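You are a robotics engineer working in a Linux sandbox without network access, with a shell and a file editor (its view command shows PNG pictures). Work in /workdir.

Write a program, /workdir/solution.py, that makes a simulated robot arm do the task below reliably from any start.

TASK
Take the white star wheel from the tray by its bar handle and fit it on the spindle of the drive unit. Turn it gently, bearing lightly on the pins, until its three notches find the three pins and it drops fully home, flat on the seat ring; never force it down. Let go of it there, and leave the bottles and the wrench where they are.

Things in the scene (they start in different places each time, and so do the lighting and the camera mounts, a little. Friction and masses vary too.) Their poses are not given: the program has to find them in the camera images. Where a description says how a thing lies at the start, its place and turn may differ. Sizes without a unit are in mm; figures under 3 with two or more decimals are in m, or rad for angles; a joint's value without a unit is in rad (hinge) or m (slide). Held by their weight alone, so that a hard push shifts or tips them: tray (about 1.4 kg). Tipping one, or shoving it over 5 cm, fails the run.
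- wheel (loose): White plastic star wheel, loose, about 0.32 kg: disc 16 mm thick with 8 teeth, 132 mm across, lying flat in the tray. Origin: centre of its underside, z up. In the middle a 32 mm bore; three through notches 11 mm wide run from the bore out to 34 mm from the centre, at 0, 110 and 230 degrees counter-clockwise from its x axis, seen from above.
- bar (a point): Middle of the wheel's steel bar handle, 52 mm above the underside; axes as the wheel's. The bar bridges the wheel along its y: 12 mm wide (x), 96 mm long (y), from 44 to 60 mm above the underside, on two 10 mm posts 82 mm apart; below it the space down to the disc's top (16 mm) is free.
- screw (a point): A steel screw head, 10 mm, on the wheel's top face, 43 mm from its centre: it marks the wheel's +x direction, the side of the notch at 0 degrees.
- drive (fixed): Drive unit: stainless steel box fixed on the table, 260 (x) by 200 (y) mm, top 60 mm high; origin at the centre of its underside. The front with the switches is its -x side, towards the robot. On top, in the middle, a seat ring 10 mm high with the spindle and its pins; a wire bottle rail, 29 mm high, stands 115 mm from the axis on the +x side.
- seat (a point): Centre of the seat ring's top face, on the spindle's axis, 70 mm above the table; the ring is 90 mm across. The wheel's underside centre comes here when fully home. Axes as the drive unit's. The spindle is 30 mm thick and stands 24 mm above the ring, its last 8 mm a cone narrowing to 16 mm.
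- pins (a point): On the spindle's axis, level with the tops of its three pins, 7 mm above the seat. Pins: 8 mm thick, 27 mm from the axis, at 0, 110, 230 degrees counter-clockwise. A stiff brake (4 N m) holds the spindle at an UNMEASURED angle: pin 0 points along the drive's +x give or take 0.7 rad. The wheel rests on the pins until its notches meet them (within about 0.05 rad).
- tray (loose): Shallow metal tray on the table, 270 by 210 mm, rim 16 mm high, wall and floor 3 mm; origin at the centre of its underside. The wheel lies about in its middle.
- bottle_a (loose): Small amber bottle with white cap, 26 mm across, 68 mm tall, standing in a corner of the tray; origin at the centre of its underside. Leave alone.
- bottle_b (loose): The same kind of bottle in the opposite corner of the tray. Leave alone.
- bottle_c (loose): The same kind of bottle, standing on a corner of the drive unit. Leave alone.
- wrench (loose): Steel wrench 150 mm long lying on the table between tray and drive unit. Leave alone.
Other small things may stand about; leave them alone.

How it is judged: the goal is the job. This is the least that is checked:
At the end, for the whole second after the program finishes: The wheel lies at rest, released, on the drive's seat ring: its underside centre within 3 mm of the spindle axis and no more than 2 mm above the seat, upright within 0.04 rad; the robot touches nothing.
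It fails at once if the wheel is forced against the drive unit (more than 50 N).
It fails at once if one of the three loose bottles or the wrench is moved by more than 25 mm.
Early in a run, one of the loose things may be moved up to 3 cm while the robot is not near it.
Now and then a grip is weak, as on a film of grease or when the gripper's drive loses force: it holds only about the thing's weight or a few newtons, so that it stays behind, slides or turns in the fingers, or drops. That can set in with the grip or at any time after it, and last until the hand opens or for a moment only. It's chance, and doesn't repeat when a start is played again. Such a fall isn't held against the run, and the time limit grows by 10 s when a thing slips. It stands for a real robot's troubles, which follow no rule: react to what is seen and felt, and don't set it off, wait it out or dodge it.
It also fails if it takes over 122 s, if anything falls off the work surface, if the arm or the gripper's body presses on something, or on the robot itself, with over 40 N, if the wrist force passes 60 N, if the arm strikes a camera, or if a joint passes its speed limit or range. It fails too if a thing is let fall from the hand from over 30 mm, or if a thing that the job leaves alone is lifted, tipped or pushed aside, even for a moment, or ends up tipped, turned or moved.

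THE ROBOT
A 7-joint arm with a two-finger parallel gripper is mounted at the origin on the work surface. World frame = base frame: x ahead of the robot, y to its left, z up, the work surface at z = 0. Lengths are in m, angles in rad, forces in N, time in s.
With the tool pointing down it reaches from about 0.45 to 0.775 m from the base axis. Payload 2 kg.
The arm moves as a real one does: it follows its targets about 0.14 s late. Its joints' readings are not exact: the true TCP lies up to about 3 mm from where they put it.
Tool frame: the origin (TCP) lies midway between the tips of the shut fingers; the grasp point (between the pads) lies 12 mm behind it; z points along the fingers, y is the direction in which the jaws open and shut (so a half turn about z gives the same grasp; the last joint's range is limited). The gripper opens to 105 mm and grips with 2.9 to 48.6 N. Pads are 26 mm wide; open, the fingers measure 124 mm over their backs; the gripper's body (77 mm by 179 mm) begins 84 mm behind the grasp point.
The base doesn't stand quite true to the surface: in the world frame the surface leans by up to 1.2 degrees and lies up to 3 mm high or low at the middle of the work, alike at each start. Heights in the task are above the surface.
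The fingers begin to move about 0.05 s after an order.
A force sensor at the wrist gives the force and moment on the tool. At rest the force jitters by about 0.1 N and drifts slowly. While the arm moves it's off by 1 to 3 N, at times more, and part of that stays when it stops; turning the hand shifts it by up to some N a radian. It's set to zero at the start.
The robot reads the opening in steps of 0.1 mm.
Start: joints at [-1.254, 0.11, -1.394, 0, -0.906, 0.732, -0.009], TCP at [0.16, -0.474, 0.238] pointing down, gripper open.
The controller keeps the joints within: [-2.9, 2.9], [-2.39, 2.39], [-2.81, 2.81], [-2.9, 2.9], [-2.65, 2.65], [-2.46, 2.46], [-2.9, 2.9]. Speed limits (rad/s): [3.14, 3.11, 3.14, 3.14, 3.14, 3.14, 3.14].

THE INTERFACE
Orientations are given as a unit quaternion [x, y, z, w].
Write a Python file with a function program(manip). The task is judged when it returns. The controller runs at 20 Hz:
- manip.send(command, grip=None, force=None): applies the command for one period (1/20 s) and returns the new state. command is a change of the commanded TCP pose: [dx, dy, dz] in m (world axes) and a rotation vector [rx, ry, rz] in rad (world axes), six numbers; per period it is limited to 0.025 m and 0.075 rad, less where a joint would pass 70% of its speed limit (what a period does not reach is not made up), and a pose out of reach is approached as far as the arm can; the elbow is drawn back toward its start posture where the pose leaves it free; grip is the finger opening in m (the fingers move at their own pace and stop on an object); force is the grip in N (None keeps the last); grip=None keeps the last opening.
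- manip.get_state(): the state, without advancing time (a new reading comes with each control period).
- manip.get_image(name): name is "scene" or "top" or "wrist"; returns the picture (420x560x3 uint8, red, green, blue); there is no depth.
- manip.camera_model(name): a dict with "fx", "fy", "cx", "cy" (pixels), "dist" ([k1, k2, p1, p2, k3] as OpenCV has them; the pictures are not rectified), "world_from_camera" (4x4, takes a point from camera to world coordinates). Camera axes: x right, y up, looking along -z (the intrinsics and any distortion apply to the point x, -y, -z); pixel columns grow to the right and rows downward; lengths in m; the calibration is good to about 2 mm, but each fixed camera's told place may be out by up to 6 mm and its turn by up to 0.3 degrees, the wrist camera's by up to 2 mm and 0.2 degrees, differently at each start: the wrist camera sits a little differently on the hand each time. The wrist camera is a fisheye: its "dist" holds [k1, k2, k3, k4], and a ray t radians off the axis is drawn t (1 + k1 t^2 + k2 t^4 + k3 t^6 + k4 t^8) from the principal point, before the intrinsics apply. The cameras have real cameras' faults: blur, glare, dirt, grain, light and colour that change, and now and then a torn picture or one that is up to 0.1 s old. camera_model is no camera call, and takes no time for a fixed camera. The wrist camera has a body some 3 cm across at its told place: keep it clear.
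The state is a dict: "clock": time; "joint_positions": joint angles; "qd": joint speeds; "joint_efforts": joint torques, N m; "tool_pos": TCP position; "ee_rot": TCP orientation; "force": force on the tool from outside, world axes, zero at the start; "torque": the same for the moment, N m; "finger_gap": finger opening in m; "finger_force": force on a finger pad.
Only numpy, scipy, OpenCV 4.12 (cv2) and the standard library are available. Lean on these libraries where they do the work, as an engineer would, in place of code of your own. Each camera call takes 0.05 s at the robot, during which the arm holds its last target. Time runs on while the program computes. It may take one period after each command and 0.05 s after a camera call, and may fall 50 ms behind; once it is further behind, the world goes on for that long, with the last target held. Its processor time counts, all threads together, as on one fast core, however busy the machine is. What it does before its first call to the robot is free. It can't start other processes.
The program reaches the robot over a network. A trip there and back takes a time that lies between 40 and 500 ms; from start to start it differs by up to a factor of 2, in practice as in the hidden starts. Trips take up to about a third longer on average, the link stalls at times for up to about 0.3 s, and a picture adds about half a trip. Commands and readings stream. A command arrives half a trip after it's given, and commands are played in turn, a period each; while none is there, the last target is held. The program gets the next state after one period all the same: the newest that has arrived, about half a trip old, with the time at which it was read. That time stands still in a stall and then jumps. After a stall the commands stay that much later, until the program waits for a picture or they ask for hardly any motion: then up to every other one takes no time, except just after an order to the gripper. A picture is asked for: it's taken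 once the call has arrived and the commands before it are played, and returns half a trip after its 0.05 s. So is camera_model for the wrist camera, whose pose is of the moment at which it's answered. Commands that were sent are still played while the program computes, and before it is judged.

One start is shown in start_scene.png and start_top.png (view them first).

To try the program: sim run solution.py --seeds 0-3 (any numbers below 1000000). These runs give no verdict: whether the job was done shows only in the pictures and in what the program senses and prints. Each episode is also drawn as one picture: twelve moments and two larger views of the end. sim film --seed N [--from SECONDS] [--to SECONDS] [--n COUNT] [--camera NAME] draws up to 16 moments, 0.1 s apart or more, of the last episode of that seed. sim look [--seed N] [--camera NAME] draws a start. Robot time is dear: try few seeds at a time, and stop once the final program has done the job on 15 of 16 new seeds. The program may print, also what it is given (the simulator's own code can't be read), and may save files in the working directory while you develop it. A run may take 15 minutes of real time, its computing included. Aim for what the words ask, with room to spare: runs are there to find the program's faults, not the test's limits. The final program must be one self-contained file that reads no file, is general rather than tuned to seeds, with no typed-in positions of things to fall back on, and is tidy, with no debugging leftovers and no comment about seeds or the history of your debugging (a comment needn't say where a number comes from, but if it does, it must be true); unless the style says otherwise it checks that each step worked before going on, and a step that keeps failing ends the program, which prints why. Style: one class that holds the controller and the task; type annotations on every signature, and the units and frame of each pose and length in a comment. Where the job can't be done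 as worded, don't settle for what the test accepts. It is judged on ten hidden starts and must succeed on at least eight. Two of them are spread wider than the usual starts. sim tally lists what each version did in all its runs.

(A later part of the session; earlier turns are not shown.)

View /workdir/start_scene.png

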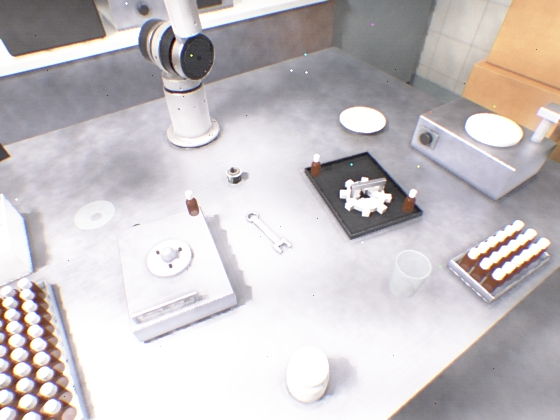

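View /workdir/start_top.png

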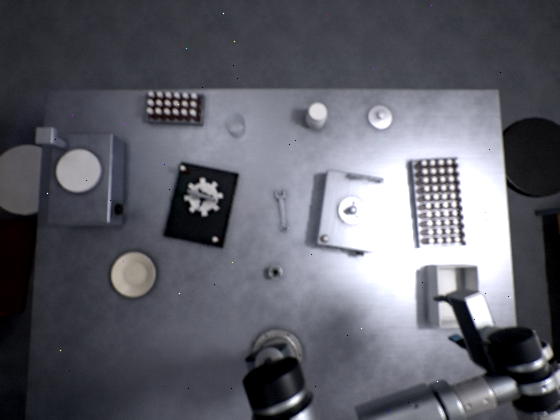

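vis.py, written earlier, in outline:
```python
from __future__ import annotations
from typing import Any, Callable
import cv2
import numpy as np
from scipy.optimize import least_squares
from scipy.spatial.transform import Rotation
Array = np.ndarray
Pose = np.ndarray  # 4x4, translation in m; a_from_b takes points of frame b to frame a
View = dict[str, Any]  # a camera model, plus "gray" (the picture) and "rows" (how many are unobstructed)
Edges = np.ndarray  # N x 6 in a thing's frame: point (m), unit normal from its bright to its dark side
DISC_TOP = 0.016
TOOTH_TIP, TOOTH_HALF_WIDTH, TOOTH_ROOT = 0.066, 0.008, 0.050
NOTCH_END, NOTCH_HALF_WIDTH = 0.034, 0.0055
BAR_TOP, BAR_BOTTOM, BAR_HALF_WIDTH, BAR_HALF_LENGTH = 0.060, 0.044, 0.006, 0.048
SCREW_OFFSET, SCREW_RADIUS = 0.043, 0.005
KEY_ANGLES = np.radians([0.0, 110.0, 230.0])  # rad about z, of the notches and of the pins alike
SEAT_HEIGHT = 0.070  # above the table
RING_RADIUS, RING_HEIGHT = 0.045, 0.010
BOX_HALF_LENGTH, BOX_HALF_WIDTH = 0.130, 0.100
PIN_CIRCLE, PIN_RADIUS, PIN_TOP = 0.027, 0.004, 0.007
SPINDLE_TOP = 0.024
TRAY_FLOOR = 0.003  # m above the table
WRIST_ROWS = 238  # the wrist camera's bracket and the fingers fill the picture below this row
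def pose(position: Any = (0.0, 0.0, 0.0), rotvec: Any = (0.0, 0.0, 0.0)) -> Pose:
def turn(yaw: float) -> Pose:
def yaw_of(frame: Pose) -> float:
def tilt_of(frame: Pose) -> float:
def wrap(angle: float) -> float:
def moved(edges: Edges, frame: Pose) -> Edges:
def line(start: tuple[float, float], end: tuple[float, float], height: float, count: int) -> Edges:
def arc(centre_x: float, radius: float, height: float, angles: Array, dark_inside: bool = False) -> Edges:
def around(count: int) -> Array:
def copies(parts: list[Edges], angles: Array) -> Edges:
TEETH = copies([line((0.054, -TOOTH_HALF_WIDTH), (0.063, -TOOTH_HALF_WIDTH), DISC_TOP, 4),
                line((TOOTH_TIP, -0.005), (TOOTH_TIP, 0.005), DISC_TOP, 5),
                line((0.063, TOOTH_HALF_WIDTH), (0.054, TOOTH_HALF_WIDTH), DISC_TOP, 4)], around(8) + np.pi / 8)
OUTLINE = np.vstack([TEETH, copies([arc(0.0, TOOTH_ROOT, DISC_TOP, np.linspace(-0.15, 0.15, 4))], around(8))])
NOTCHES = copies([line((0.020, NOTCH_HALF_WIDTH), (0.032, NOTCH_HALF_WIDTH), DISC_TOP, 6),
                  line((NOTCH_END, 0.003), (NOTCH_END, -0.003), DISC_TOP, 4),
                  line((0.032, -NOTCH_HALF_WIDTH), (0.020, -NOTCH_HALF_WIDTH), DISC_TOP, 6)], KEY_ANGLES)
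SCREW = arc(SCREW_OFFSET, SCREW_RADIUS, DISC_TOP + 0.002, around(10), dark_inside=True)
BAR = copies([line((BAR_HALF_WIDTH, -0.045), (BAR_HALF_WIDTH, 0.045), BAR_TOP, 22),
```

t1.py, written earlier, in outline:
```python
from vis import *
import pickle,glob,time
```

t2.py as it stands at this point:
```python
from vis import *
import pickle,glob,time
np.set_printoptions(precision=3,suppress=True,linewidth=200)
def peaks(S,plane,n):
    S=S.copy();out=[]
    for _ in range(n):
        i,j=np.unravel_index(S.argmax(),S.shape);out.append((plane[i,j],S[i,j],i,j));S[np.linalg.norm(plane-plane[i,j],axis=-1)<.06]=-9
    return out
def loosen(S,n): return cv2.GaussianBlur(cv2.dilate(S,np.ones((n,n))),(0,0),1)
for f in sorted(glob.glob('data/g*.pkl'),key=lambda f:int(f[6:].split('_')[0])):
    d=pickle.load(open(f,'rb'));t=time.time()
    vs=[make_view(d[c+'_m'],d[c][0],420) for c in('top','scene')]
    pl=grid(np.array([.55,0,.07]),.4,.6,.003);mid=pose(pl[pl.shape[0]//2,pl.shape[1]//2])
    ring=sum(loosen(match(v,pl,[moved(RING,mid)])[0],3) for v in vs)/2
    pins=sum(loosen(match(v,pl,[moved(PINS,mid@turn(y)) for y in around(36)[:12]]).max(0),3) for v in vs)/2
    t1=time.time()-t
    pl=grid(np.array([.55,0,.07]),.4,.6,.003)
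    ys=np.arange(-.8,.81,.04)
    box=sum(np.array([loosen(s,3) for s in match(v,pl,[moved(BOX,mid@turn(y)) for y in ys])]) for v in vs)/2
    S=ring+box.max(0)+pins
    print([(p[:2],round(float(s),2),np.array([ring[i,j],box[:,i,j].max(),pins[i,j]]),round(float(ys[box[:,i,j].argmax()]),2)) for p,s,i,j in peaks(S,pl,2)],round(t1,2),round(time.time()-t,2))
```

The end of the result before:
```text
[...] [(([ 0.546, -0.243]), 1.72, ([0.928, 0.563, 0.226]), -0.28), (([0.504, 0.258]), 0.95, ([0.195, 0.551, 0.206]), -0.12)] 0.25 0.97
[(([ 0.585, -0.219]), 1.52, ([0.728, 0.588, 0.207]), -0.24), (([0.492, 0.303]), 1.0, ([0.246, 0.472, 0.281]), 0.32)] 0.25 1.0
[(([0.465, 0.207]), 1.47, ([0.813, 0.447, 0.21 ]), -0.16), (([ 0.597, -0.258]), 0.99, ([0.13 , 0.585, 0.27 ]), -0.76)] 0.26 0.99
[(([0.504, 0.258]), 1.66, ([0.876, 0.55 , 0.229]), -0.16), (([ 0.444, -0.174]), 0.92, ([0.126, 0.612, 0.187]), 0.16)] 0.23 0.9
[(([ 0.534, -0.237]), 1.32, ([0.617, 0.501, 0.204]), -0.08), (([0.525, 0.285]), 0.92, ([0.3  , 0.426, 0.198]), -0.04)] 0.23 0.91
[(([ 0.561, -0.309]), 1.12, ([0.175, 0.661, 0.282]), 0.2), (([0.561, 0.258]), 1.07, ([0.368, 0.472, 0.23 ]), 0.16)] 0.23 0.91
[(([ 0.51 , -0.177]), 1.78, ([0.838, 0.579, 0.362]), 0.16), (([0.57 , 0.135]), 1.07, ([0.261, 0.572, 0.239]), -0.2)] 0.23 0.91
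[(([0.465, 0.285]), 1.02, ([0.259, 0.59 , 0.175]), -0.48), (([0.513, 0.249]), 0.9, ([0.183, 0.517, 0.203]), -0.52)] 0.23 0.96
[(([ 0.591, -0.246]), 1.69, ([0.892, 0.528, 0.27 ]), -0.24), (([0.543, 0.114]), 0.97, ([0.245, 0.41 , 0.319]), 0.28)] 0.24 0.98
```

```bash
cd /workdir; python3 - <<'E'
s=open('t2.py').read()
s=s.replace("    S=ring+box.max(0)+pins\n","""    pw=grid(np.array([.55,0,.019]),.4,.6,.003);mw=pose(pw[pw.shape[0]//2,pw.shape[1]//2]-[0,0,.016])
    W=sum(loosen(match(v,pw,[moved(OUTLINE,mw@turn(y)) for y in around(48)[:6]]).max(0),3) for v in vs)/2
    w=peaks(W,pw,2);print(w[0][0][:2],round(w[0][1],2),round(w[1][1],2),end=' ')
    S=ring+box.max(0);S[np.linalg.norm(pl-w[0][0],axis=-1)<.18]=0
""")
open('t2.py','w').write(s)
E
python3 t2.py | sed 's/array//g;s/, dtype=float32//g'
```

```text
[0.552 0.18 ] 0.61 0.23 [(([ 0.495, -0.237]), 1.45, ([0.872, 0.574, 0.278]), -0.24), (([ 0.816, -0.099]), 0.62, ([0.534, 0.084, 0.088]), -0.44)] 0.23 1.04
[ 0.558 -0.111] 0.54 0.22 [(([0.507, 0.21 ]), 1.15, ([0.627, 0.524, 0.205]), 0.28), (([ 0.846, -0.096]), 0.49, ([0.464, 0.022, 0.088]), -0.56)] 0.22 0.99
[ 0.6   -0.336] 0.65 0.21 [(([0.474, 0.21 ]), 1.3, ([0.783, 0.514, 0.201]), 0.04), (([ 0.282, -0.36 ]), 0.59, ([0.455, 0.132, 0.049]), 0.0)] 0.21 0.97
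[0.534 0.291] 0.54 0.2 [(([ 0.546, -0.243]), 1.49, ([0.928, 0.563, 0.226]), -0.28), (([ 0.819, -0.363]), 0.59, ([0.447, 0.141, 0.087]), -0.32)] 0.22 1.01
[0.456 0.318] 0.57 0.21 [(([ 0.585, -0.219]), 1.32, ([0.728, 0.588, 0.207]), -0.24), (([ 0.858, -0.066]), 0.6, ([0.571, 0.031, 0.091]), -0.76)] 0.23 1.01
[ 0.57  -0.246] 0.6 0.2 [(([0.465, 0.207]), 1.26, ([0.813, 0.447, 0.21 ]), -0.16), (([ 0.279, -0.363]), 0.52, ([0.443, 0.074, 0.038]), 0.12)] 0.23 1.02
[ 0.48  -0.171] 0.62 0.22 [(([0.501, 0.258]), 1.45, ([0.909, 0.537, 0.196]), -0.16), (([ 0.276, -0.357]), 0.55, ([0.464, 0.086, 0.048]), -0.08)] 0.23 1.02
[0.564 0.3  ] 0.52 0.21 [(([ 0.534, -0.237]), 1.12, ([0.617, 0.501, 0.204]), -0.08), (([ 0.489, -0.552]), 0.48, ([0.252, 0.23 , 0.32 ]), 0.0)] 0.23 1.02
[ 0.555 -0.306] 0.62 0.22 [(([0.561, 0.258]), 0.84, ([0.368, 0.472, 0.23 ]), 0.16), (([ 0.273, -0.357]), 0.56, ([0.484, 0.08 , 0.042]), 0.2)] 0.23 1.02
[0.6   0.138] 0.6 0.22 [(([ 0.507, -0.177]), 1.44, ([0.845, 0.593, 0.305]), 0.16), (([ 0.792, -0.153]), 0.67, ([0.439, 0.231, 0.104]), -0.04)] 0.22 1.02
[0.474 0.294] 0.44 0.21 [(([ 0.474, -0.222]), 0.65, ([0.265, 0.385, 0.144]), -0.28), (([ 0.576, -0.579]), 0.44, ([0.174, 0.27 , 0.329]), 0.04)] 0.23 1.01
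[0.537 0.159] 0.51 0.21 [(([ 0.591, -0.243]), 1.43, ([0.878, 0.557, 0.237]), -0.2), (([ 0.813, -0.303]), 0.61, ([0.438, 0.17 , 0.104]), -0.24)] 0.23 1.02
```

```bash
cd /workdir; cat > task.py <<'E'


PERIOD = 0.05  # s
FLIP = pose(rotvec=(np.pi, 0.0, 0.0))  # turns a frame with z up into one with z down, x kept
MAX_TWIST = 2.8  # rad, the hand's turn on the last joint
TRAVEL_HEIGHT = 0.19  # m, world z of the TCP: a carried wheel clears the bottle on the drive unit
GRASP_HEIGHT = 0.034  # m, TCP above the wheel's underside: the whole bar lies between the pads
OPENING = 0.06  # m
GRIP_FORCE = 40.0  # N


class WheelFitter:
    def __init__(self, manip: Any) -> None:
        self.manip = manip
        self.state = manip.get_state()
        self.target = self.tool()  # commanded TCP pose, world
        self.wrist = manip.camera_model("wrist")
        self.tool_from_camera = np.linalg.inv(self.tool()) @ self.wrist["world_from_camera"]
        self.seat = np.eye(4)  # world pose of the seat, x towards pin 0
        self.held = np.eye(4)  # the wheel's pose in the tool frame

    def report(self, *a): print(f"{self.state['clock']:.1f}", *a)

    def tool(self) -> Pose:
        return pose(self.state["tool_pos"], Rotation.from_quat(self.state["ee_rot"]).as_rotvec())

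    def step(self, target: Pose, grip: float | None = None) -> None:
        rotation = Rotation.from_matrix(target[:3, :3] @ self.target[:3, :3].T).as_rotvec()
        self.state = self.manip.send(np.r_[target[:3, 3] - self.target[:3, 3], rotation], grip, GRIP_FORCE)
        self.target = target

    def hold(self, periods: int) -> Array:
        forces = []
        for _ in range(periods):
            self.step(self.target)
            forces.append(self.state["force"])
        return np.mean(forces, axis=0)

    @staticmethod
    def twist(hand: Pose) -> float:
        return wrap(yaw_of(hand) - np.arctan2(hand[1, 3], hand[0, 3]) - np.pi)

    def coordinates(self, hand: Pose) -> Array:
        x, y, z = hand[:3, 3]
        lean = Rotation.from_matrix(hand[:3, :3] @ (turn(yaw_of(hand)) @ FLIP)[:3, :3].T).as_rotvec()
        return np.r_[np.hypot(x, y), np.arctan2(y, x), z, self.twist(hand), lean]

    def move(self, goal: Pose, speed: float = 0.35, settle: bool = True) -> None:
        start, end = self.coordinates(self.target), self.coordinates(goal)
        span = end - start
        length = np.linalg.norm(span[:3] * [1.0, max(start[0], end[0]), 1.0])  # m
        angle = abs(span[1] + span[3]) + np.linalg.norm(span[4:])  # rad
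        count = int(np.pi / 2 * max(length / speed, angle / 1.4, abs(span[3]) / 1.8, 0.4 * min(length / .02, 1) ** .5) / PERIOD) + 1
        for share in (1 - np.cos(np.linspace(0.0, np.pi, count + 1)[1:])) / 2:
            radius, azimuth, z, twist, *lean = start + share * span
            self.step(pose((radius * np.cos(azimuth), radius * np.sin(azimuth), z), lean)
                      @ turn(azimuth + np.pi + twist) @ FLIP)
        if settle:
            self.settle()

    def settle(self) -> None:
        for _ in range(50):
            self.step(self.target)
            error = np.linalg.inv(self.target) @ self.tool()
            if (np.linalg.norm(error[:3, 3]) < 0.002 and abs(yaw_of(error)) < 0.01
                    and np.abs(self.state["qd"]).max() < 0.01):
                return
        self.report('no settle', error)

    def gripper(self, opening: float) -> None:
        self.step(self.target, opening)
        gaps = []
        for _ in range(60):
            self.step(self.target)
            gaps.append(self.state["finger_gap"])
            if abs(gaps[-1] - opening) < 0.002 or (opening == 0 and self.state['finger_force'] > 10 and len(gaps) > 4 and np.ptp(gaps[-4:]) < .0003):
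                return

    def wrist_view(self) -> View:
        image = self.manip.get_image("wrist")
        self.step(self.target)
        return make_view({**self.wrist, "world_from_camera": self.tool() @ self.tool_from_camera}, image, WRIST_ROWS)

    def viewpoint(self, point: Array, yaw: float, height: float) -> Pose:
        return pose((point[0], point[1], height)) @ turn(yaw) @ pose((0.068, 0.0, 0.0)) @ FLIP
E
cat > exp1.py <<'E'

import pickle,os
def peak(S,plane):
    i,j=np.unravel_index(S.argmax(),S.shape);return plane[i,j]
def loosen(S): return cv2.GaussianBlur(cv2.dilate(S,np.ones((3,3))),(0,0),1)
def seat_in(v,c):
    pl=grid(np.r_[c[:2],.07],.11,.11,.00125);mid=pl[pl.shape[0]//2,pl.shape[1]//2]
    S=match(v,pl,[moved(RING,pose(mid))])[0]
    T,_=fit(v,pose(peak(S,pl)),lambda c:(RING,np.ones(90,bool)),[.005,.005,.005,1e-4,1e-4,1e-4])
    ys=np.arange(-1.3,1.3,.04);sc=[support(v,moved(PINS,T@turn(y)),np.ones(len(PINS),bool)) for y in ys]
    return fit(v,T@turn(ys[np.argmax(sc)]),seat_edges,[.005,.005,.005,1e-4,1e-4,.1],(3,2))
def wheel_in(v,c):
    pl=grid(np.r_[c[:2],.019],.11,.11,.00125);mid=pl[pl.shape[0]//2,pl.shape[1]//2]
    ys=np.arange(9)*np.pi/36
    S=match(v,pl,[moved(OUTLINE,pose(mid-[0,0,.016])@turn(y)) for y in ys]);k,i,j=np.unravel_index(S.argmax(),S.shape)
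    T,_=fit(v,pose(pl[i,j]-[0,0,.016])@turn(ys[k]),lambda c:(TEETH,np.zeros(len(TEETH),bool)),[.005,.005,.01,1e-4,1e-4,.1])
    sc=[]
    for y in around(8):
        W=T@turn(y);eye=(np.linalg.inv(W)@v['world_from_camera'])[:3,3]
        N=unobstructed(np.vstack([NOTCHES,SCREW]),eye)
        sc.append((support(v,moved(N,W),np.ones(len(N),bool)),support(v,moved(BAR,W),np.zeros(len(BAR),bool))))
    return fit(v,T@turn(around(8)[np.sum(sc,1).argmax()]),wheel_edges,[.005,.005,.01,1e-4,1e-4,.1],(4,3,2))
class X(WheelFitter):
    log=[];views=[];tag=''
    def step(s,t,grip=None):
        super().step(t,grip);s.log.append((s.tag,t,s.state))
    def wrist_view(s):
        v=super().wrist_view();s.views.append((s.tag,v,s.tool()));return v
def program(m):
    np.set_printoptions(precision=4,suppress=True,linewidth=200)
    a=X(m);inv=np.linalg.inv
    vs=[make_view(m.camera_model(c),m.get_image(c),420) for c in('top','scene')]
    pw=grid(np.array([.55,0,.019]),.4,.6,.003);mw=pose(pw[pw.shape[0]//2,pw.shape[1]//2]-[0,0,.016])
    w=peak(sum(loosen(match(v,pw,[moved(OUTLINE,mw@turn(y)) for y in around(48)[:6]]).max(0)) for v in vs),pw)
    pl=grid(np.array([.55,0,.07]),.4,.6,.003);mid=pose(pl[pl.shape[0]//2,pl.shape[1]//2])
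    S=sum(loosen(match(v,pl,[moved(RING,mid)])[0]) for v in vs)+sum(np.array([loosen(s) for s in match(v,pl,[moved(BOX,mid@turn(y)) for y in np.arange(-.6,.6,.04)])]) for v in vs).max(0)
    S[np.linalg.norm(pl-w,axis=-1)<.18]=0;c=peak(S,pl)
    az=np.arctan2(c[1],c[0]);Ts=[];H=[]
    for sg in(-1,1):
        a.move(a.viewpoint(c,az+np.pi+sg*np.pi/2,.17));T,q=seat_in(a.wrist_view(),c);Ts.append(T);H.append(a.tool());a.report('seat',T[:3,3],yaw_of(T),q)
    seat=pose((Ts[0][:3,3]+Ts[1][:3,3])/2)@turn(yaw_of(Ts[0]))
    off=H[1][:3,:3].T@(seat[:3,3]-Ts[1][:3,3]);off[2]=0;a.tool_from_camera[:3,3]+=off;a.report('off',off)
    az=np.arctan2(w[1],w[0])
    a.move(a.viewpoint(w,az+np.pi*1.5,.16));W,q=wheel_in(a.wrist_view(),w);a.report('wheel',W[:3,3],yaw_of(W),q)
    G=min([turn(s*np.pi/2)@pose((0,0,GRASP_HEIGHT))@FLIP for s in(-1,1)],key=lambda g:max(abs(a.twist(W@g)),abs(a.twist(seat@g))))
    a.step(a.target,OPENING);a.move(pose((0,0,.07))@W@G);a.tag='pre'
    v=a.wrist_view();W,q=fit(v,W,wheel_edges,[.005,.005,.005,1e-4,1e-4,.1]);a.report('wheel',W[:3,3],yaw_of(W),q)
    a.move(W@G,.1);a.tag='close';a.gripper(0);a.held=inv(G);a.tag='grasped'
    def inhand():
        v=a.wrist_view();T,q=fit(v,a.tool()@a.held,wheel_edges,[.005,.005,.005,.1,.1,.1]);D=inv(a.tool()@a.held)@T
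        T,q2=fit(v,a.tool()@a.held,wheel_edges,[.005,.005,.005,1e-4,1e-4,.1]);D2=inv(a.tool()@a.held)@T
        a.report(a.tag,D[:3,3],Rotation.from_matrix(D[:3,:3]).as_rotvec(),round(q,2),D2[:3,3],round(q2,2),a.hold(4),a.state['finger_gap'],a.state['finger_force'])
    inhand();a.tag='lift';a.move(pose((0,0,.025))@a.target,.1);inhand()
    a.move(pose((0,0,.19-a.target[2,3]))@a.target,settle=False)
    a.tag='carry';up=seat@turn(.15)@pose((0,0,.19-.034-seat[2,3]))@G;a.move(up,settle=False)
    a.move(seat@turn(.15)@pose((0,0,.034))@G);a.tag='hover';inhand();f0=a.hold(10);a.tag='down'
    def dn(v,F,n):
        for i in range(n):
            a.step(pose((0,0,-v*.05))@a.target)
            if np.linalg.norm(a.state['force']-f0)>F:break
    dn(.005,4,100);dn(.002,5,150);a.hold(20);a.tag='turn'
    for i in range(75):
        a.step(a.target@turn(.002))
        if np.linalg.norm(a.state['force']-f0)>25:break
    a.hold(10);a.tag='home';dn(.002,6,150);a.hold(20);inhand();a.tag='open';a.gripper(OPENING);a.move(pose((0,0,.07))@a.target)
    a.tag='end';a.move(a.viewpoint(seat[:3,3],yaw_of(a.target),.19));W,q=fit(a.wrist_view(),seat,wheel_edges,[.005,.005,.005,1e-4,1e-4,.1]);a.report('final',(inv(seat)@W)[:3,3],yaw_of(inv(seat)@W),q)
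    pickle.dump(dict(log=a.log,views=a.views,seat=seat,G=G,f0=f0),open('/workdir/data/e_%.3f.pkl'%seat[1,3],'wb'))
E
cat vis.py task.py exp1.py > run1.py; sim run run1.py --seeds 0-1
```

```text
seed 0: ran (48.55 s, 0.68 s of it while the program computed)
  peaks (forces smoothed over 0.04 s; joint_speed as a share of its limit): {'wrist_N': 16.79, 'joint_speed': 0.47}
  printed:
    5.3 seat [ 0.5493 -0.2441  0.0674] 0.2832348595965588 0.9280960601816971
    10.0 seat [ 0.545  -0.2456  0.0703] 0.2796735527933821 0.8527194871292546
    10.0 off [-0.0016 -0.0017  0.    ]
    13.6 wheel [0.536  0.2846 0.0073] 0.2931143883426804 0.6792683206317277
    18.5 wheel [0.5351 0.2839 0.0087] 0.29473291768394877 0.8123823035918223
    21.6 grasped [-0.0004  0.0013 -0.0036] [-0.0171 -0.0196 -0.0054] 0.75 [-0.0006  0.0013 -0.0022] 0.74 [-2.2164  0.1138  7.5156] 0.01177 39.99878168106079
    23.6 lift [-0.0007  0.0015 -0.0039] [-0.0004 -0.0151 -0.0039] 0.79 [-0.001   0.0012 -0.0033] 0.76 [ 0.0886  0.2205 -3.3669] 0.01177 39.99800205230713
    28.7 hover [-0.001   0.0015 -0.0064] [-0.0245  0.024   0.0011] 0.69 [-0.0006  0.0012 -0.0041] 0.63 [-0.3935  0.253  -3.1112] 0.01177 39.997960925102234
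    43.3 home [-0.0005  0.0019 -0.0059] [-0.008  -0.0118 -0.0019] 0.84 [-0.0008  0.0019 -0.0053] 0.79 [-4.8823 -2.3252  9.6906] 0.01177 39.997791051864624
    47.0 final [0.0005 0.0016 0.0037] 0.0012087972503641237 0.676117228150818
seed 1: ran (44.88 s, 0.72 s of it while the program computed)
  peaks (forces smoothed over 0.04 s; joint_speed as a share of its limit): {'wrist_N': 15.65, 'joint_speed': 0.47}
  printed:
    7.1 seat [0.5056 0.2136 0.0642] -0.33471589859510087 0.9047872212729275
    11.7 seat [0.5007 0.2076 0.0644] -0.34292242903980985 0.885292538750241
    11.7 off [-0.0018 -0.0034  0.    ]
    14.2 wheel [ 0.5566 -0.1155  0.0035] 0.3959220272193271 0.8711876020777185
    16.1 wheel [ 0.557  -0.1147  0.0048] 0.3916131281952674 0.826559133754116
    19.2 grasped [ 0.0013  0.0002 -0.0006] [-0.0125 -0.0099 -0.0028] 0.91 [ 0.0011  0.0004 -0.001 ] 0.83 [-2.9591  2.5376  5.7587] 0.01177 39.94720995426178
    21.0 lift [ 0.0013 -0.0002 -0.0012] [-0.0273 -0.008  -0.001 ] 0.88 [ 0.001   0.0002 -0.0019] 0.88 [-1.7766  2.2934 -3.4511] 0.01177 39.953423738479614
    25.0 hover [ 0.0011 -0.0007 -0.0026] [-0.025  -0.0026 -0.0013] 0.88 [ 0.0011 -0.0003 -0.0032] 0.88 [-1.0542  3.0731 -3.1522] 0.01177 39.95343625545502
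    39.8 home [ 0.0014 -0.0003 -0.0026] [-0.0079 -0.0055 -0.0018] 0.91 [ 0.0013 -0.0002 -0.0029] 0.89 [-4.2383 -0.1323  9.399 ] 0.01177 39.93889331817627
    43.3 final [ 0.0007 -0.0011  0.0031] -1.4416361241599433e-05 0.8609159407371654
seed 0 drawn, picture: /workdir/pics/film_18_0.png
seed 1 drawn, picture: /workdir/pics/film_18_1.png
2 run
```

```bash
cd /workdir; cat > l.py <<'E'
from vis import *
import pickle,glob,sys
np.set_printoptions(precision=2,suppress=True,linewidth=200,floatmode='fixed')
from t1 import draw
np.set_printoptions(precision=2,suppress=True,linewidth=200,floatmode='fixed')
ims=[]
for f in sorted(glob.glob('data/e_*.pkl')):
    d=pickle.load(open(f,'rb'));print(f)
    L=[l for l in d['log'] if l[0] in('down','turn','home')]
    for tag,t,s in L[::4]:
        W=np.linalg.inv(d['seat'])@pose(s['tool_pos'],Rotation.from_quat(s['ee_rot']).as_rotvec())@np.linalg.inv(d['G']);C=np.linalg.inv(d['seat'])@t@np.linalg.inv(d['G'])
        print(tag,'%.2f cmd %.2f %.3f'%(s['clock'],C[2,3]*1e3,yaw_of(C)),W[:3,3]*1e3,'%.3f'%yaw_of(W),d['seat'][:3,:3].T@(s['force']-d['f0']),s['torque'])
    ims.append(np.hstack([np.clip(np.exp(v['gray'][:260,130:430])*1.3,0,255) for t,v,_ in d['views'][3:]]))
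cv2.imwrite('pics/a.png',np.vstack(ims))
E
python3 l.py
```

View /workdir/pics/a.png

View /workdir/pics/film_18_0.png

```text
data/e_-0.245.pkl
down 29.31 cmd 33.75 0.150 [-0.47 -0.78 34.31] 0.150 [-0.09  0.11  0.02] [-0.00 -0.01  0.00]
down 29.48 cmd 32.75 0.150 [-0.13 -0.38 34.30] 0.149 [ 0.03 -0.00 -0.30] [ 0.01 -0.00  0.00]
down 29.71 cmd 31.75 0.150 [ 0.15 -0.62 34.31] 0.149 [ 0.18 -0.05 -0.34] [-0.01 -0.03 -0.01]
down 29.86 cmd 30.75 0.150 [-0.24 -0.29 33.58] 0.149 [ 0.19  0.32 -0.13] [0.00 0.01 0.00]
down 30.10 cmd 29.75 0.150 [-0.12 -0.39 32.17] 0.149 [-0.17 -0.17  0.16] [-0.00 -0.01 -0.00]
down 30.15 cmd 28.75 0.150 [-0.14 -0.38 31.95] 0.149 [-0.32 -0.07  0.07] [-0.00 -0.00 -0.01]
down 30.49 cmd 27.75 0.150 [-0.14 -0.37 30.62] 0.149 [0.17 0.15 0.02] [ 0.01 -0.00 -0.01]
down 30.71 cmd 26.75 0.150 [-0.06 -0.44 30.02] 0.149 [-0.14  0.15 -0.10] [0.00 0.01 0.00]
down 30.91 cmd 25.75 0.150 [-0.11 -0.41 28.97] 0.149 [-0.26 -0.04  0.19] [-0.01  0.00 -0.00]
down 31.11 cmd 24.75 0.150 [-0.10 -0.41 27.98] 0.149 [-0.18 -0.12 -0.13] [-0.00  0.01 -0.01]
down 31.29 cmd 23.75 0.150 [-0.10 -0.41 27.07] 0.149 [ 0.01  0.25 -0.40] [-0.01  0.00  0.00]
down 31.51 cmd 22.75 0.150 [-0.10 -0.41 25.99] 0.149 [-0.17  0.24  0.16] [-0.00  0.01  0.00]
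down 31.68 cmd 21.75 0.150 [-0.10 -0.41 25.15] 0.149 [-0.05  0.07 -0.04] [ 0.01 -0.00  0.00]
down 31.82 cmd 20.75 0.150 [-0.10 -0.41 24.44] 0.149 [0.21 0.02 0.17] [-0.01 -0.01  0.01]
down 32.08 cmd 19.75 0.150 [-0.10 -0.41 23.11] 0.149 [ 0.08  0.12 -0.12] [-0.00 -0.01 -0.01]
down 32.28 cmd 18.75 0.150 [-0.10 -0.41 22.20] 0.149 [ 0.16  0.01 -0.17] [-0.00  0.01 -0.00]
down 32.51 cmd 17.75 0.150 [-0.10 -0.41 21.11] 0.149 [ 0.01  0.27 -0.23] [ 0.01 -0.00  0.01]
down 32.68 cmd 16.75 0.150 [-0.10 -0.41 20.23] 0.149 [-0.20 -0.14  0.15] [-0.00 -0.01  0.00]
down 32.90 cmd 15.75 0.150 [-0.10 -0.41 19.15] 0.149 [-0.25  0.11  0.07] [ 0.01  0.01 -0.01]
down 33.10 cmd 14.75 0.150 [ 0.30  0.06 18.16] 0.150 [-0.07  0.34  0.38] [-0.00  0.00  0.00]
down 33.31 cmd 13.75 0.150 [ 0.31  0.07 17.11] 0.150 [ 0.17  0.23 -0.13] [-0.01  0.00  0.01]
down 33.50 cmd 12.75 0.150 [ 0.31  0.07 16.15] 0.150 [0.10 0.25 0.14] [ 0.00  0.01 -0.01]
down 33.71 cmd 11.90 0.150 [ 0.48 -0.09 15.88] 0.150 [-1.11  0.64  5.42] [0.10 0.15 0.01]
down 33.89 cmd 11.90 0.150 [ 0.72 -0.58 15.78] 0.150 [-1.12  1.59 11.11] [0.35 0.25 0.00]
down 34.10 cmd 11.90 0.150 [ 0.77 -0.62 15.72] 0.150 [-2.24  2.71 15.87] [ 0.53  0.55 -0.02]
down 34.31 cmd 11.90 0.150 [ 0.79 -0.63 15.69] 0.150 [-2.64  3.26 18.34] [ 0.60  0.65 -0.01]
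down 34.50 cmd 11.90 0.150 [ 0.79 -0.63 15.69] 0.150 [-2.61  3.21 18.46] [ 0.60  0.67 -0.02]
down 34.70 cmd 11.90 0.150 [ 0.79 -0.63 15.69] 0.150 [-2.52  3.25 18.34] [ 0.60  0.67 -0.02]
turn 34.90 cmd 11.90 0.142 [ 0.79 -0.63 15.69] 0.150 [-2.87  3.06 18.33] [ 0.61  0.69 -0.01]
turn 35.10 cmd 11.90 0.134 [ 0.79 -0.63 15.69] 0.150 [-2.45  3.15 18.51] [0.59 0.69 0.01]
turn 35.29 cmd 11.90 0.126 [ 0.82 -0.68 15.68] 0.144 [-3.06  3.01 18.01] [0.51 0.70 0.09]
turn 35.49 cmd 11.90 0.118 [ 0.87 -0.75 15.67] 0.137 [-3.02  1.92 16.84] [0.34 0.72 0.11]
turn 35.69 cmd 11.90 0.110 [ 0.86 -0.84 15.59] 0.129 [-2.23  2.66 20.13] [0.47 0.62 0.12]
turn 35.91 cmd 11.90 0.102 [ 0.89 -0.91 15.56] 0.120 [-2.91  1.86 18.31] [0.27 0.66 0.11]
turn 36.10 cmd 11.90 0.094 [ 0.91 -0.95 15.53] 0.112 [-2.85  1.44 17.08] [0.11 0.68 0.09]
turn 36.30 cmd 11.90 0.086 [ 0.92 -1.06 15.40] 0.104 [-1.87  2.70 18.17] [0.35 0.59 0.06]
turn 36.50 cmd 11.90 0.078 [ 0.97 -1.12 15.31] 0.096 [-1.65  2.06 16.87] [0.16 0.58 0.07]
turn 36.71 cmd 11.90 0.070 [ 1.03 -1.33 14.97] 0.087 [-1.00  1.65 14.87] [-0.01  0.53 -0.08]
turn 36.88 cmd 11.90 0.062 [ 1.03 -1.36 14.96] 0.081 [-1.16  0.88 14.45] [-0.16  0.48  0.02]
turn 37.11 cmd 11.90 0.054 [ 1.06 -1.42 14.95] 0.072 [-1.62  0.14 13.62] [-0.31  0.59  0.08]
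turn 37.30 cmd 11.90 0.046 [ 0.99 -1.51 14.93] 0.065 [-1.00  0.27 12.65] [-0.21  0.48  0.07]
turn 37.49 cmd 11.90 0.038 [ 0.97 -1.51 14.91] 0.057 [-1.42 -0.38 11.26] [-0.33  0.49  0.07]
turn 37.70 cmd 11.90 0.030 [ 0.99 -1.53 14.76] 0.049 [-1.35 -0.23 12.21] [-0.33  0.51  0.06]
turn 37.89 cmd 11.90 0.022 [ 0.97 -1.52 14.65] 0.041 [-1.20 -0.49 11.36] [-0.42  0.47  0.06]
turn 38.10 cmd 11.90 0.014 [-0.10 -0.62 12.10] 0.032 [ 0.15 -0.25  0.51] [0.02 0.01 0.02]
turn 38.31 cmd 11.90 0.006 [-0.46 -0.31 11.27] 0.024 [ 0.45 -0.33 -0.29] [-0.01 -0.03  0.00]
turn 38.48 cmd 11.90 0.000 [-0.46 -0.31 11.27] 0.017 [ 0.46 -0.03 -0.16] [-0.00 -0.02 -0.01]
turn 38.70 cmd 11.90 0.000 [-0.46 -0.31 11.27] 0.008 [ 0.47 -0.20 -0.29] [ 0.01 -0.03  0.00]
turn 38.91 cmd 11.90 0.000 [-0.46 -0.31 11.27] 0.001 [ 0.33 -0.31 -0.22] [ 0.00 -0.02  0.00]
home 39.10 cmd 11.60 0.000 [-0.46 -0.31 11.27] 0.001 [ 0.34 -0.04  0.04] [ 0.01 -0.02  0.00]
home 39.29 cmd 11.20 0.000 [-0.46 -0.31 11.27] 0.001 [ 0.27 -0.11 -0.22] [ 0.00 -0.02 -0.00]
home 39.48 cmd 10.80 0.000 [-0.46 -0.31 11.27] 0.001 [ 0.42  0.10 -0.02] [ 0.00 -0.01 -0.01]
home 39.69 cmd 10.40 0.000 [-0.46 -0.31 11.27] 0.001 [ 0.39 -0.15 -0.30] [-0.00 -0.01 -0.00]
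home 39.91 cmd 10.00 0.000 [-0.46 -0.31 11.27] 0.001 [ 0.23 -0.19  0.04] [ 0.03 -0.02 -0.01]
home 40.11 cmd 9.60 0.000 [-0.09  0.11 11.26] 0.000 [ 0.37  0.09 -0.21] [ 0.01 -0.01 -0.00]
home 40.30 cmd 9.20 0.000 [-0.09  0.11 11.26] 0.000 [ 0.28 -0.00 -0.25] [-0.01 -0.02 -0.00]
home 40.50 cmd 8.80 0.000 [ 0.35 -0.27 11.26] 0.000 [ 0.29 -0.04 -0.12] [ 0.01  0.01 -0.01]
home 40.66 cmd 8.40 0.000 [ 0.56 -0.45 11.26] 0.000 [ 0.56 -0.21  0.02] [ 0.01 -0.02  0.00]
home 40.88 cmd 8.00 0.000 [ 0.85 -0.70 11.24] 0.000 [0.22 0.16 0.25] [ 0.00 -0.02 -0.00]
home 41.09 cmd 7.60 0.000 [ 0.52 -0.41 10.23] 0.000 [ 0.07 -0.38  0.16] [-0.01 -0.02 -0.00]
home 41.30 cmd 7.20 0.000 [ 0.53 -0.42  9.87] 0.000 [ 0.47 -0.06 -0.23] [ 0.00 -0.01 -0.01]
home 41.48 cmd 6.80 0.000 [ 0.47 -0.40  9.14] 0.000 [-0.18 -0.25  1.51] [-0.13  0.08 -0.01]
home 41.71 cmd 6.70 0.000 [ 0.38 -0.43  9.03] 0.000 [-2.99 -1.46  8.12] [-0.34  0.43 -0.00]
home 41.91 cmd 6.70 0.000 [ 0.33 -0.45  8.96] 0.000 [-4.51 -1.66 12.43] [-0.49  0.67  0.00]
home 42.11 cmd 6.70 0.000 [ 0.35 -0.46  8.97] 0.000 [-5.29 -1.11 12.88] [-0.39  0.85  0.01]
home 42.30 cmd 6.70 0.000 [ 0.35 -0.46  8.97] 0.000 [-5.25 -1.14 12.73] [-0.40  0.85  0.00]
home 42.49 cmd 6.70 0.000 [ 0.35 -0.46  8.97] 0.000 [-5.09 -1.05 12.95] [-0.41  0.84  0.01]
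home 43.16 cmd 6.70 0.000 [ 0.35 -0.46  8.97] 0.000 [-5.20 -0.96 12.87] [-0.40  0.85  0.01]
data/e_0.211.pkl
down 25.57 cmd 33.75 0.150 [ 0.22 -0.61 34.47] 0.150 [-0.09  0.05  0.08] [-0.02 -0.00 -0.04]
down 25.75 cmd 32.75 0.150 [ 0.22 -0.61 34.47] 0.150 [-0.05  0.15  0.02] [-0.03 -0.02 -0.05]
down 25.95 cmd 31.75 0.150 [ 0.22 -0.61 34.43] 0.150 [0.10 0.33 0.59] [-0.01 -0.01 -0.04]
down 26.17 cmd 30.75 0.150 [ 0.81 -0.09 33.63] 0.150 [ 0.24 -0.17 -0.17] [-0.03 -0.04 -0.04]
down 26.37 cmd 29.75 0.150 [ 0.05 -0.12 32.33] 0.151 [ 0.09  0.01 -0.24] [-0.01  0.00 -0.05]
down 26.57 cmd 28.75 0.150 [ 0.08 -0.09 31.46] 0.151 [ 0.14  0.02 -0.38] [-0.02 -0.00 -0.04]
down 26.74 cmd 27.75 0.150 [ 0.06 -0.11 30.58] 0.151 [ 0.15 -0.35 -0.08] [-0.02 -0.01 -0.03]
down 26.97 cmd 26.75 0.150 [ 0.06 -0.11 29.45] 0.151 [-0.11 -0.14 -0.14] [-0.01 -0.01 -0.04]
down 27.12 cmd 25.75 0.150 [ 0.03 -0.13 28.72] 0.151 [ 0.07 -0.43 -0.04] [-0.01 -0.01 -0.04]
down 27.33 cmd 24.75 0.150 [ 0.01 -0.01 27.93] 0.151 [ 0.37 -0.38 -0.13] [-0.04 -0.03 -0.04]
down 27.55 cmd 23.75 0.150 [-0.28  0.25 26.81] 0.150 [ 0.16 -0.23 -0.13] [-0.00 -0.00 -0.04]
down 27.77 cmd 22.75 0.150 [-0.27  0.25 25.74] 0.150 [-0.16 -0.05  0.00] [-0.01 -0.00 -0.04]
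down 27.97 cmd 21.75 0.150 [-0.27  0.26 24.74] 0.150 [-0.00  0.09 -0.23] [-0.01 -0.00 -0.04]
down 28.18 cmd 20.75 0.150 [-0.27  0.25 23.70] 0.150 [ 0.26 -0.09 -0.12] [-0.03 -0.01 -0.03]
down 28.35 cmd 19.75 0.150 [-0.27  0.25 22.82] 0.150 [ 0.41 -0.03 -0.13] [-0.01 -0.01 -0.03]
down 28.57 cmd 18.75 0.150 [-0.27  0.25 21.69] 0.150 [ 0.28 -0.26  0.03] [-0.02 -0.01 -0.04]
down 28.77 cmd 17.75 0.150 [-0.27  0.25 20.70] 0.150 [ 0.19 -0.30 -0.14] [-0.01 -0.01 -0.04]
down 28.97 cmd 16.75 0.150 [-0.27  0.25 19.74] 0.150 [ 0.21 -0.15 -0.28] [-0.02 -0.01 -0.05]
down 29.17 cmd 15.75 0.150 [-0.27  0.25 18.74] 0.150 [ 0.09  0.26 -0.06] [-0.02 -0.01 -0.05]
down 29.33 cmd 14.75 0.150 [-0.27  0.25 17.90] 0.150 [ 0.04 -0.34 -0.17] [-0.01 -0.01 -0.04]
down 29.57 cmd 13.75 0.150 [-0.27  0.25 16.74] 0.150 [ 0.35  0.00 -0.05] [-0.02 -0.01 -0.04]
down 29.77 cmd 12.75 0.150 [-0.27  0.25 15.74] 0.150 [-0.22 -0.05 -0.15] [-0.02  0.00 -0.03]
down 29.98 cmd 11.75 0.150 [ 0.12 -0.19 14.70] 0.149 [ 0.00  0.03 -0.08] [-0.04 -0.01 -0.04]
down 30.18 cmd 10.75 0.150 [ 0.12 -0.19 13.85] 0.149 [-0.54 -0.52  3.26] [-0.08  0.11 -0.04]
down 30.37 cmd 10.15 0.150 [ 0.44  0.10 13.71] 0.149 [-1.20 -0.90  8.79] [-0.06  0.25 -0.04]
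down 30.56 cmd 10.15 0.150 [ 0.46  0.12 13.56] 0.149 [-2.72 -1.67 14.47] [-0.12  0.57 -0.04]
down 30.77 cmd 10.15 0.150 [ 0.46  0.13 13.48] 0.149 [-3.55 -2.16 17.81] [-0.17  0.74 -0.03]
down 30.98 cmd 10.15 0.150 [ 0.46  0.13 13.47] 0.149 [-3.47 -2.11 18.18] [-0.19  0.75 -0.04]
down 31.17 cmd 10.15 0.150 [ 0.46  0.13 13.47] 0.149 [-3.53 -2.15 18.33] [-0.18  0.77 -0.04]
turn 31.38 cmd 10.15 0.148 [ 0.46  0.13 13.47] 0.149 [-3.50 -2.28 18.20] [-0.17  0.76 -0.04]
turn 31.56 cmd 10.15 0.140 [ 0.46  0.13 13.47] 0.149 [-3.35 -2.15 18.49] [-0.20  0.77 -0.04]
turn 31.77 cmd 10.15 0.132 [ 0.46  0.13 13.47] 0.149 [-3.33 -2.27 18.27] [-0.17  0.76 -0.05]
turn 31.95 cmd 10.15 0.124 [ 0.53  0.20 13.46] 0.143 [-3.71 -1.85 17.60] [-0.13  0.75  0.03]
turn 32.17 cmd 10.15 0.116 [ 0.57  0.26 13.45] 0.134 [-3.62 -1.33 16.76] [-0.03  0.73  0.06]
turn 32.36 cmd 10.15 0.108 [ 0.61  0.30 13.43] 0.127 [-4.14 -1.39 15.96] [-0.00  0.79  0.04]
turn 32.57 cmd 10.15 0.100 [ 0.62  0.32 13.39] 0.119 [-3.68 -1.04 16.75] [0.03 0.74 0.05]
turn 32.77 cmd 10.15 0.092 [ 0.67  0.39 13.30] 0.111 [-4.06 -0.16 14.12] [ 0.11  0.74 -0.02]
turn 32.97 cmd 10.15 0.084 [ 0.70  0.41 13.24] 0.103 [-3.81 -0.59 16.32] [0.03 0.78 0.02]
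turn 33.12 cmd 10.15 0.076 [ 0.71  0.40 13.19] 0.097 [-3.50 -0.59 14.99] [-0.01  0.71  0.04]
turn 33.38 cmd 10.15 0.068 [ 0.73  0.39 13.11] 0.087 [-2.61 -0.93 13.77] [-0.10  0.61  0.03]
turn 33.57 cmd 10.15 0.060 [ 0.87  0.41 12.63] 0.078 [-0.20 -1.08 13.31] [-0.43  0.42 -0.18]
turn 33.77 cmd 10.15 0.052 [ 0.83  0.35 12.45] 0.070 [ 0.77 -1.72 12.51] [-0.60  0.37 -0.09]
turn 33.92 cmd 10.15 0.044 [ 0.84  0.35 12.44] 0.064 [ 0.60 -1.94 12.24] [-0.66  0.32 -0.00]
turn 34.17 cmd 10.15 0.036 [ 0.82  0.34 12.37] 0.055 [ 0.86 -1.94 11.16] [-0.59  0.26  0.02]
turn 34.36 cmd 10.15 0.028 [ 0.80  0.32 12.27] 0.047 [ 0.90 -1.95 10.33] [-0.56  0.21  0.02]
turn 34.57 cmd 10.15 0.020 [-0.03 -0.21  9.94] 0.037 [-1.74  1.48  0.19] [ 0.49  0.30 -0.11]
turn 34.77 cmd 10.15 0.012 [ 0.01 -0.25  9.95] 0.028 [-0.54  0.35 -0.07] [ 0.16  0.15 -0.07]
turn 34.98 cmd 10.15 0.004 [ 0.05 -0.26  9.95] 0.020 [ 0.37 -0.09  0.28] [-0.03 -0.00 -0.05]
turn 35.17 cmd 10.15 -0.000 [ 0.04 -0.26  9.95] 0.012 [ 0.44 -0.07  0.07] [-0.02 -0.00 -0.04]
turn 35.37 cmd 10.15 -0.000 [ 0.34 -0.59  9.96] 0.004 [ 0.15  0.10 -0.04] [-0.01 -0.00 -0.04]
turn 35.58 cmd 10.15 -0.000 [ 0.35 -0.59  9.96] -0.000 [0.15 0.03 0.03] [-0.01  0.00 -0.06]
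home 35.76 cmd 9.75 -0.000 [ 0.34 -0.60  9.96] -0.000 [ 0.14 -0.08 -0.03] [-0.01 -0.01 -0.04]
home 35.98 cmd 9.35 -0.000 [ 0.35 -0.59  9.96] -0.000 [ 0.22  0.10 -0.24] [-0.01 -0.00 -0.05]
home 36.15 cmd 8.95 -0.000 [ 0.34 -0.59  9.96] -0.000 [ 0.11 -0.10 -0.12] [-0.02 -0.01 -0.05]
home 36.37 cmd 8.55 -0.000 [ 0.35 -0.59  9.96] -0.000 [-0.06 -0.36 -0.04] [-0.01 -0.02 -0.04]
home 36.57 cmd 8.15 -0.000 [ 0.34 -0.59  9.96] -0.000 [ 0.22 -0.05  0.05] [-0.02 -0.00 -0.05]
home 36.76 cmd 7.75 -0.000 [ 0.34 -0.59  9.96] -0.000 [ 0.10 -0.22 -0.05] [-0.02 -0.00 -0.03]
home 36.97 cmd 7.35 -0.000 [ 0.34 -0.59  9.96] -0.000 [0.27 0.11 0.12] [-0.03 -0.00 -0.04]
home 37.12 cmd 6.95 -0.000 [ 0.35 -0.59  9.96] -0.000 [-0.20 -0.28 -0.07] [-0.02  0.03 -0.04]
home 37.36 cmd 6.55 -0.000 [ 0.67 -0.30  9.29] -0.000 [-0.23  0.23  0.24] [ 0.00  0.05 -0.05]
home 37.58 cmd 6.15 -0.000 [ 0.56 -0.41  7.78] -0.000 [ 0.41 -0.01 -0.22] [-0.02 -0.01 -0.04]
home 37.77 cmd 5.75 -0.000 [ 0.47 -0.49  7.29] -0.000 [ 0.15 -0.51  0.81] [-0.01  0.02 -0.04]
home 37.98 cmd 5.35 -0.000 [ 0.43 -0.54  7.20] -0.000 [-0.32 -0.77  3.71] [-0.09  0.10 -0.03]
home 38.17 cmd 5.05 -0.000 [ 0.36 -0.62  7.08] -0.000 [-1.18 -2.41  8.50] [-0.29  0.32 -0.03]
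home 38.38 cmd 5.05 -0.000 [ 0.31 -0.68  7.00] -0.000 [-1.51 -3.22 11.40] [-0.36  0.38 -0.04]
home 38.57 cmd 5.05 -0.000 [ 0.31 -0.69  6.98] -0.000 [-1.80 -4.24 12.57] [-0.43  0.51 -0.03]
home 38.75 cmd 5.05 -0.000 [ 0.31 -0.69  6.98] -0.000 [-1.74 -3.99 12.46] [-0.44  0.50 -0.03]
home 38.96 cmd 5.05 -0.000 [ 0.31 -0.69  6.98] -0.000 [-1.70 -3.91 12.39] [-0.44  0.51 -0.02]
home 39.58 cmd 5.05 -0.000 [ 0.31 -0.69  6.98] -0.000 [-2.07 -3.90 12.57] [-0.42  0.50 -0.03]
home 39.78 cmd 5.05 -0.000 [ 0.31 -0.69  6.98] -0.000 [-2.08 -4.05 12.57] [-0.43  0.50 -0.03]
[ WARN:0@0.269] global loadsave.cpp:1063 imwrite_ Unsupported depth image for selected encoder is fallbacked to CV_8U.
```

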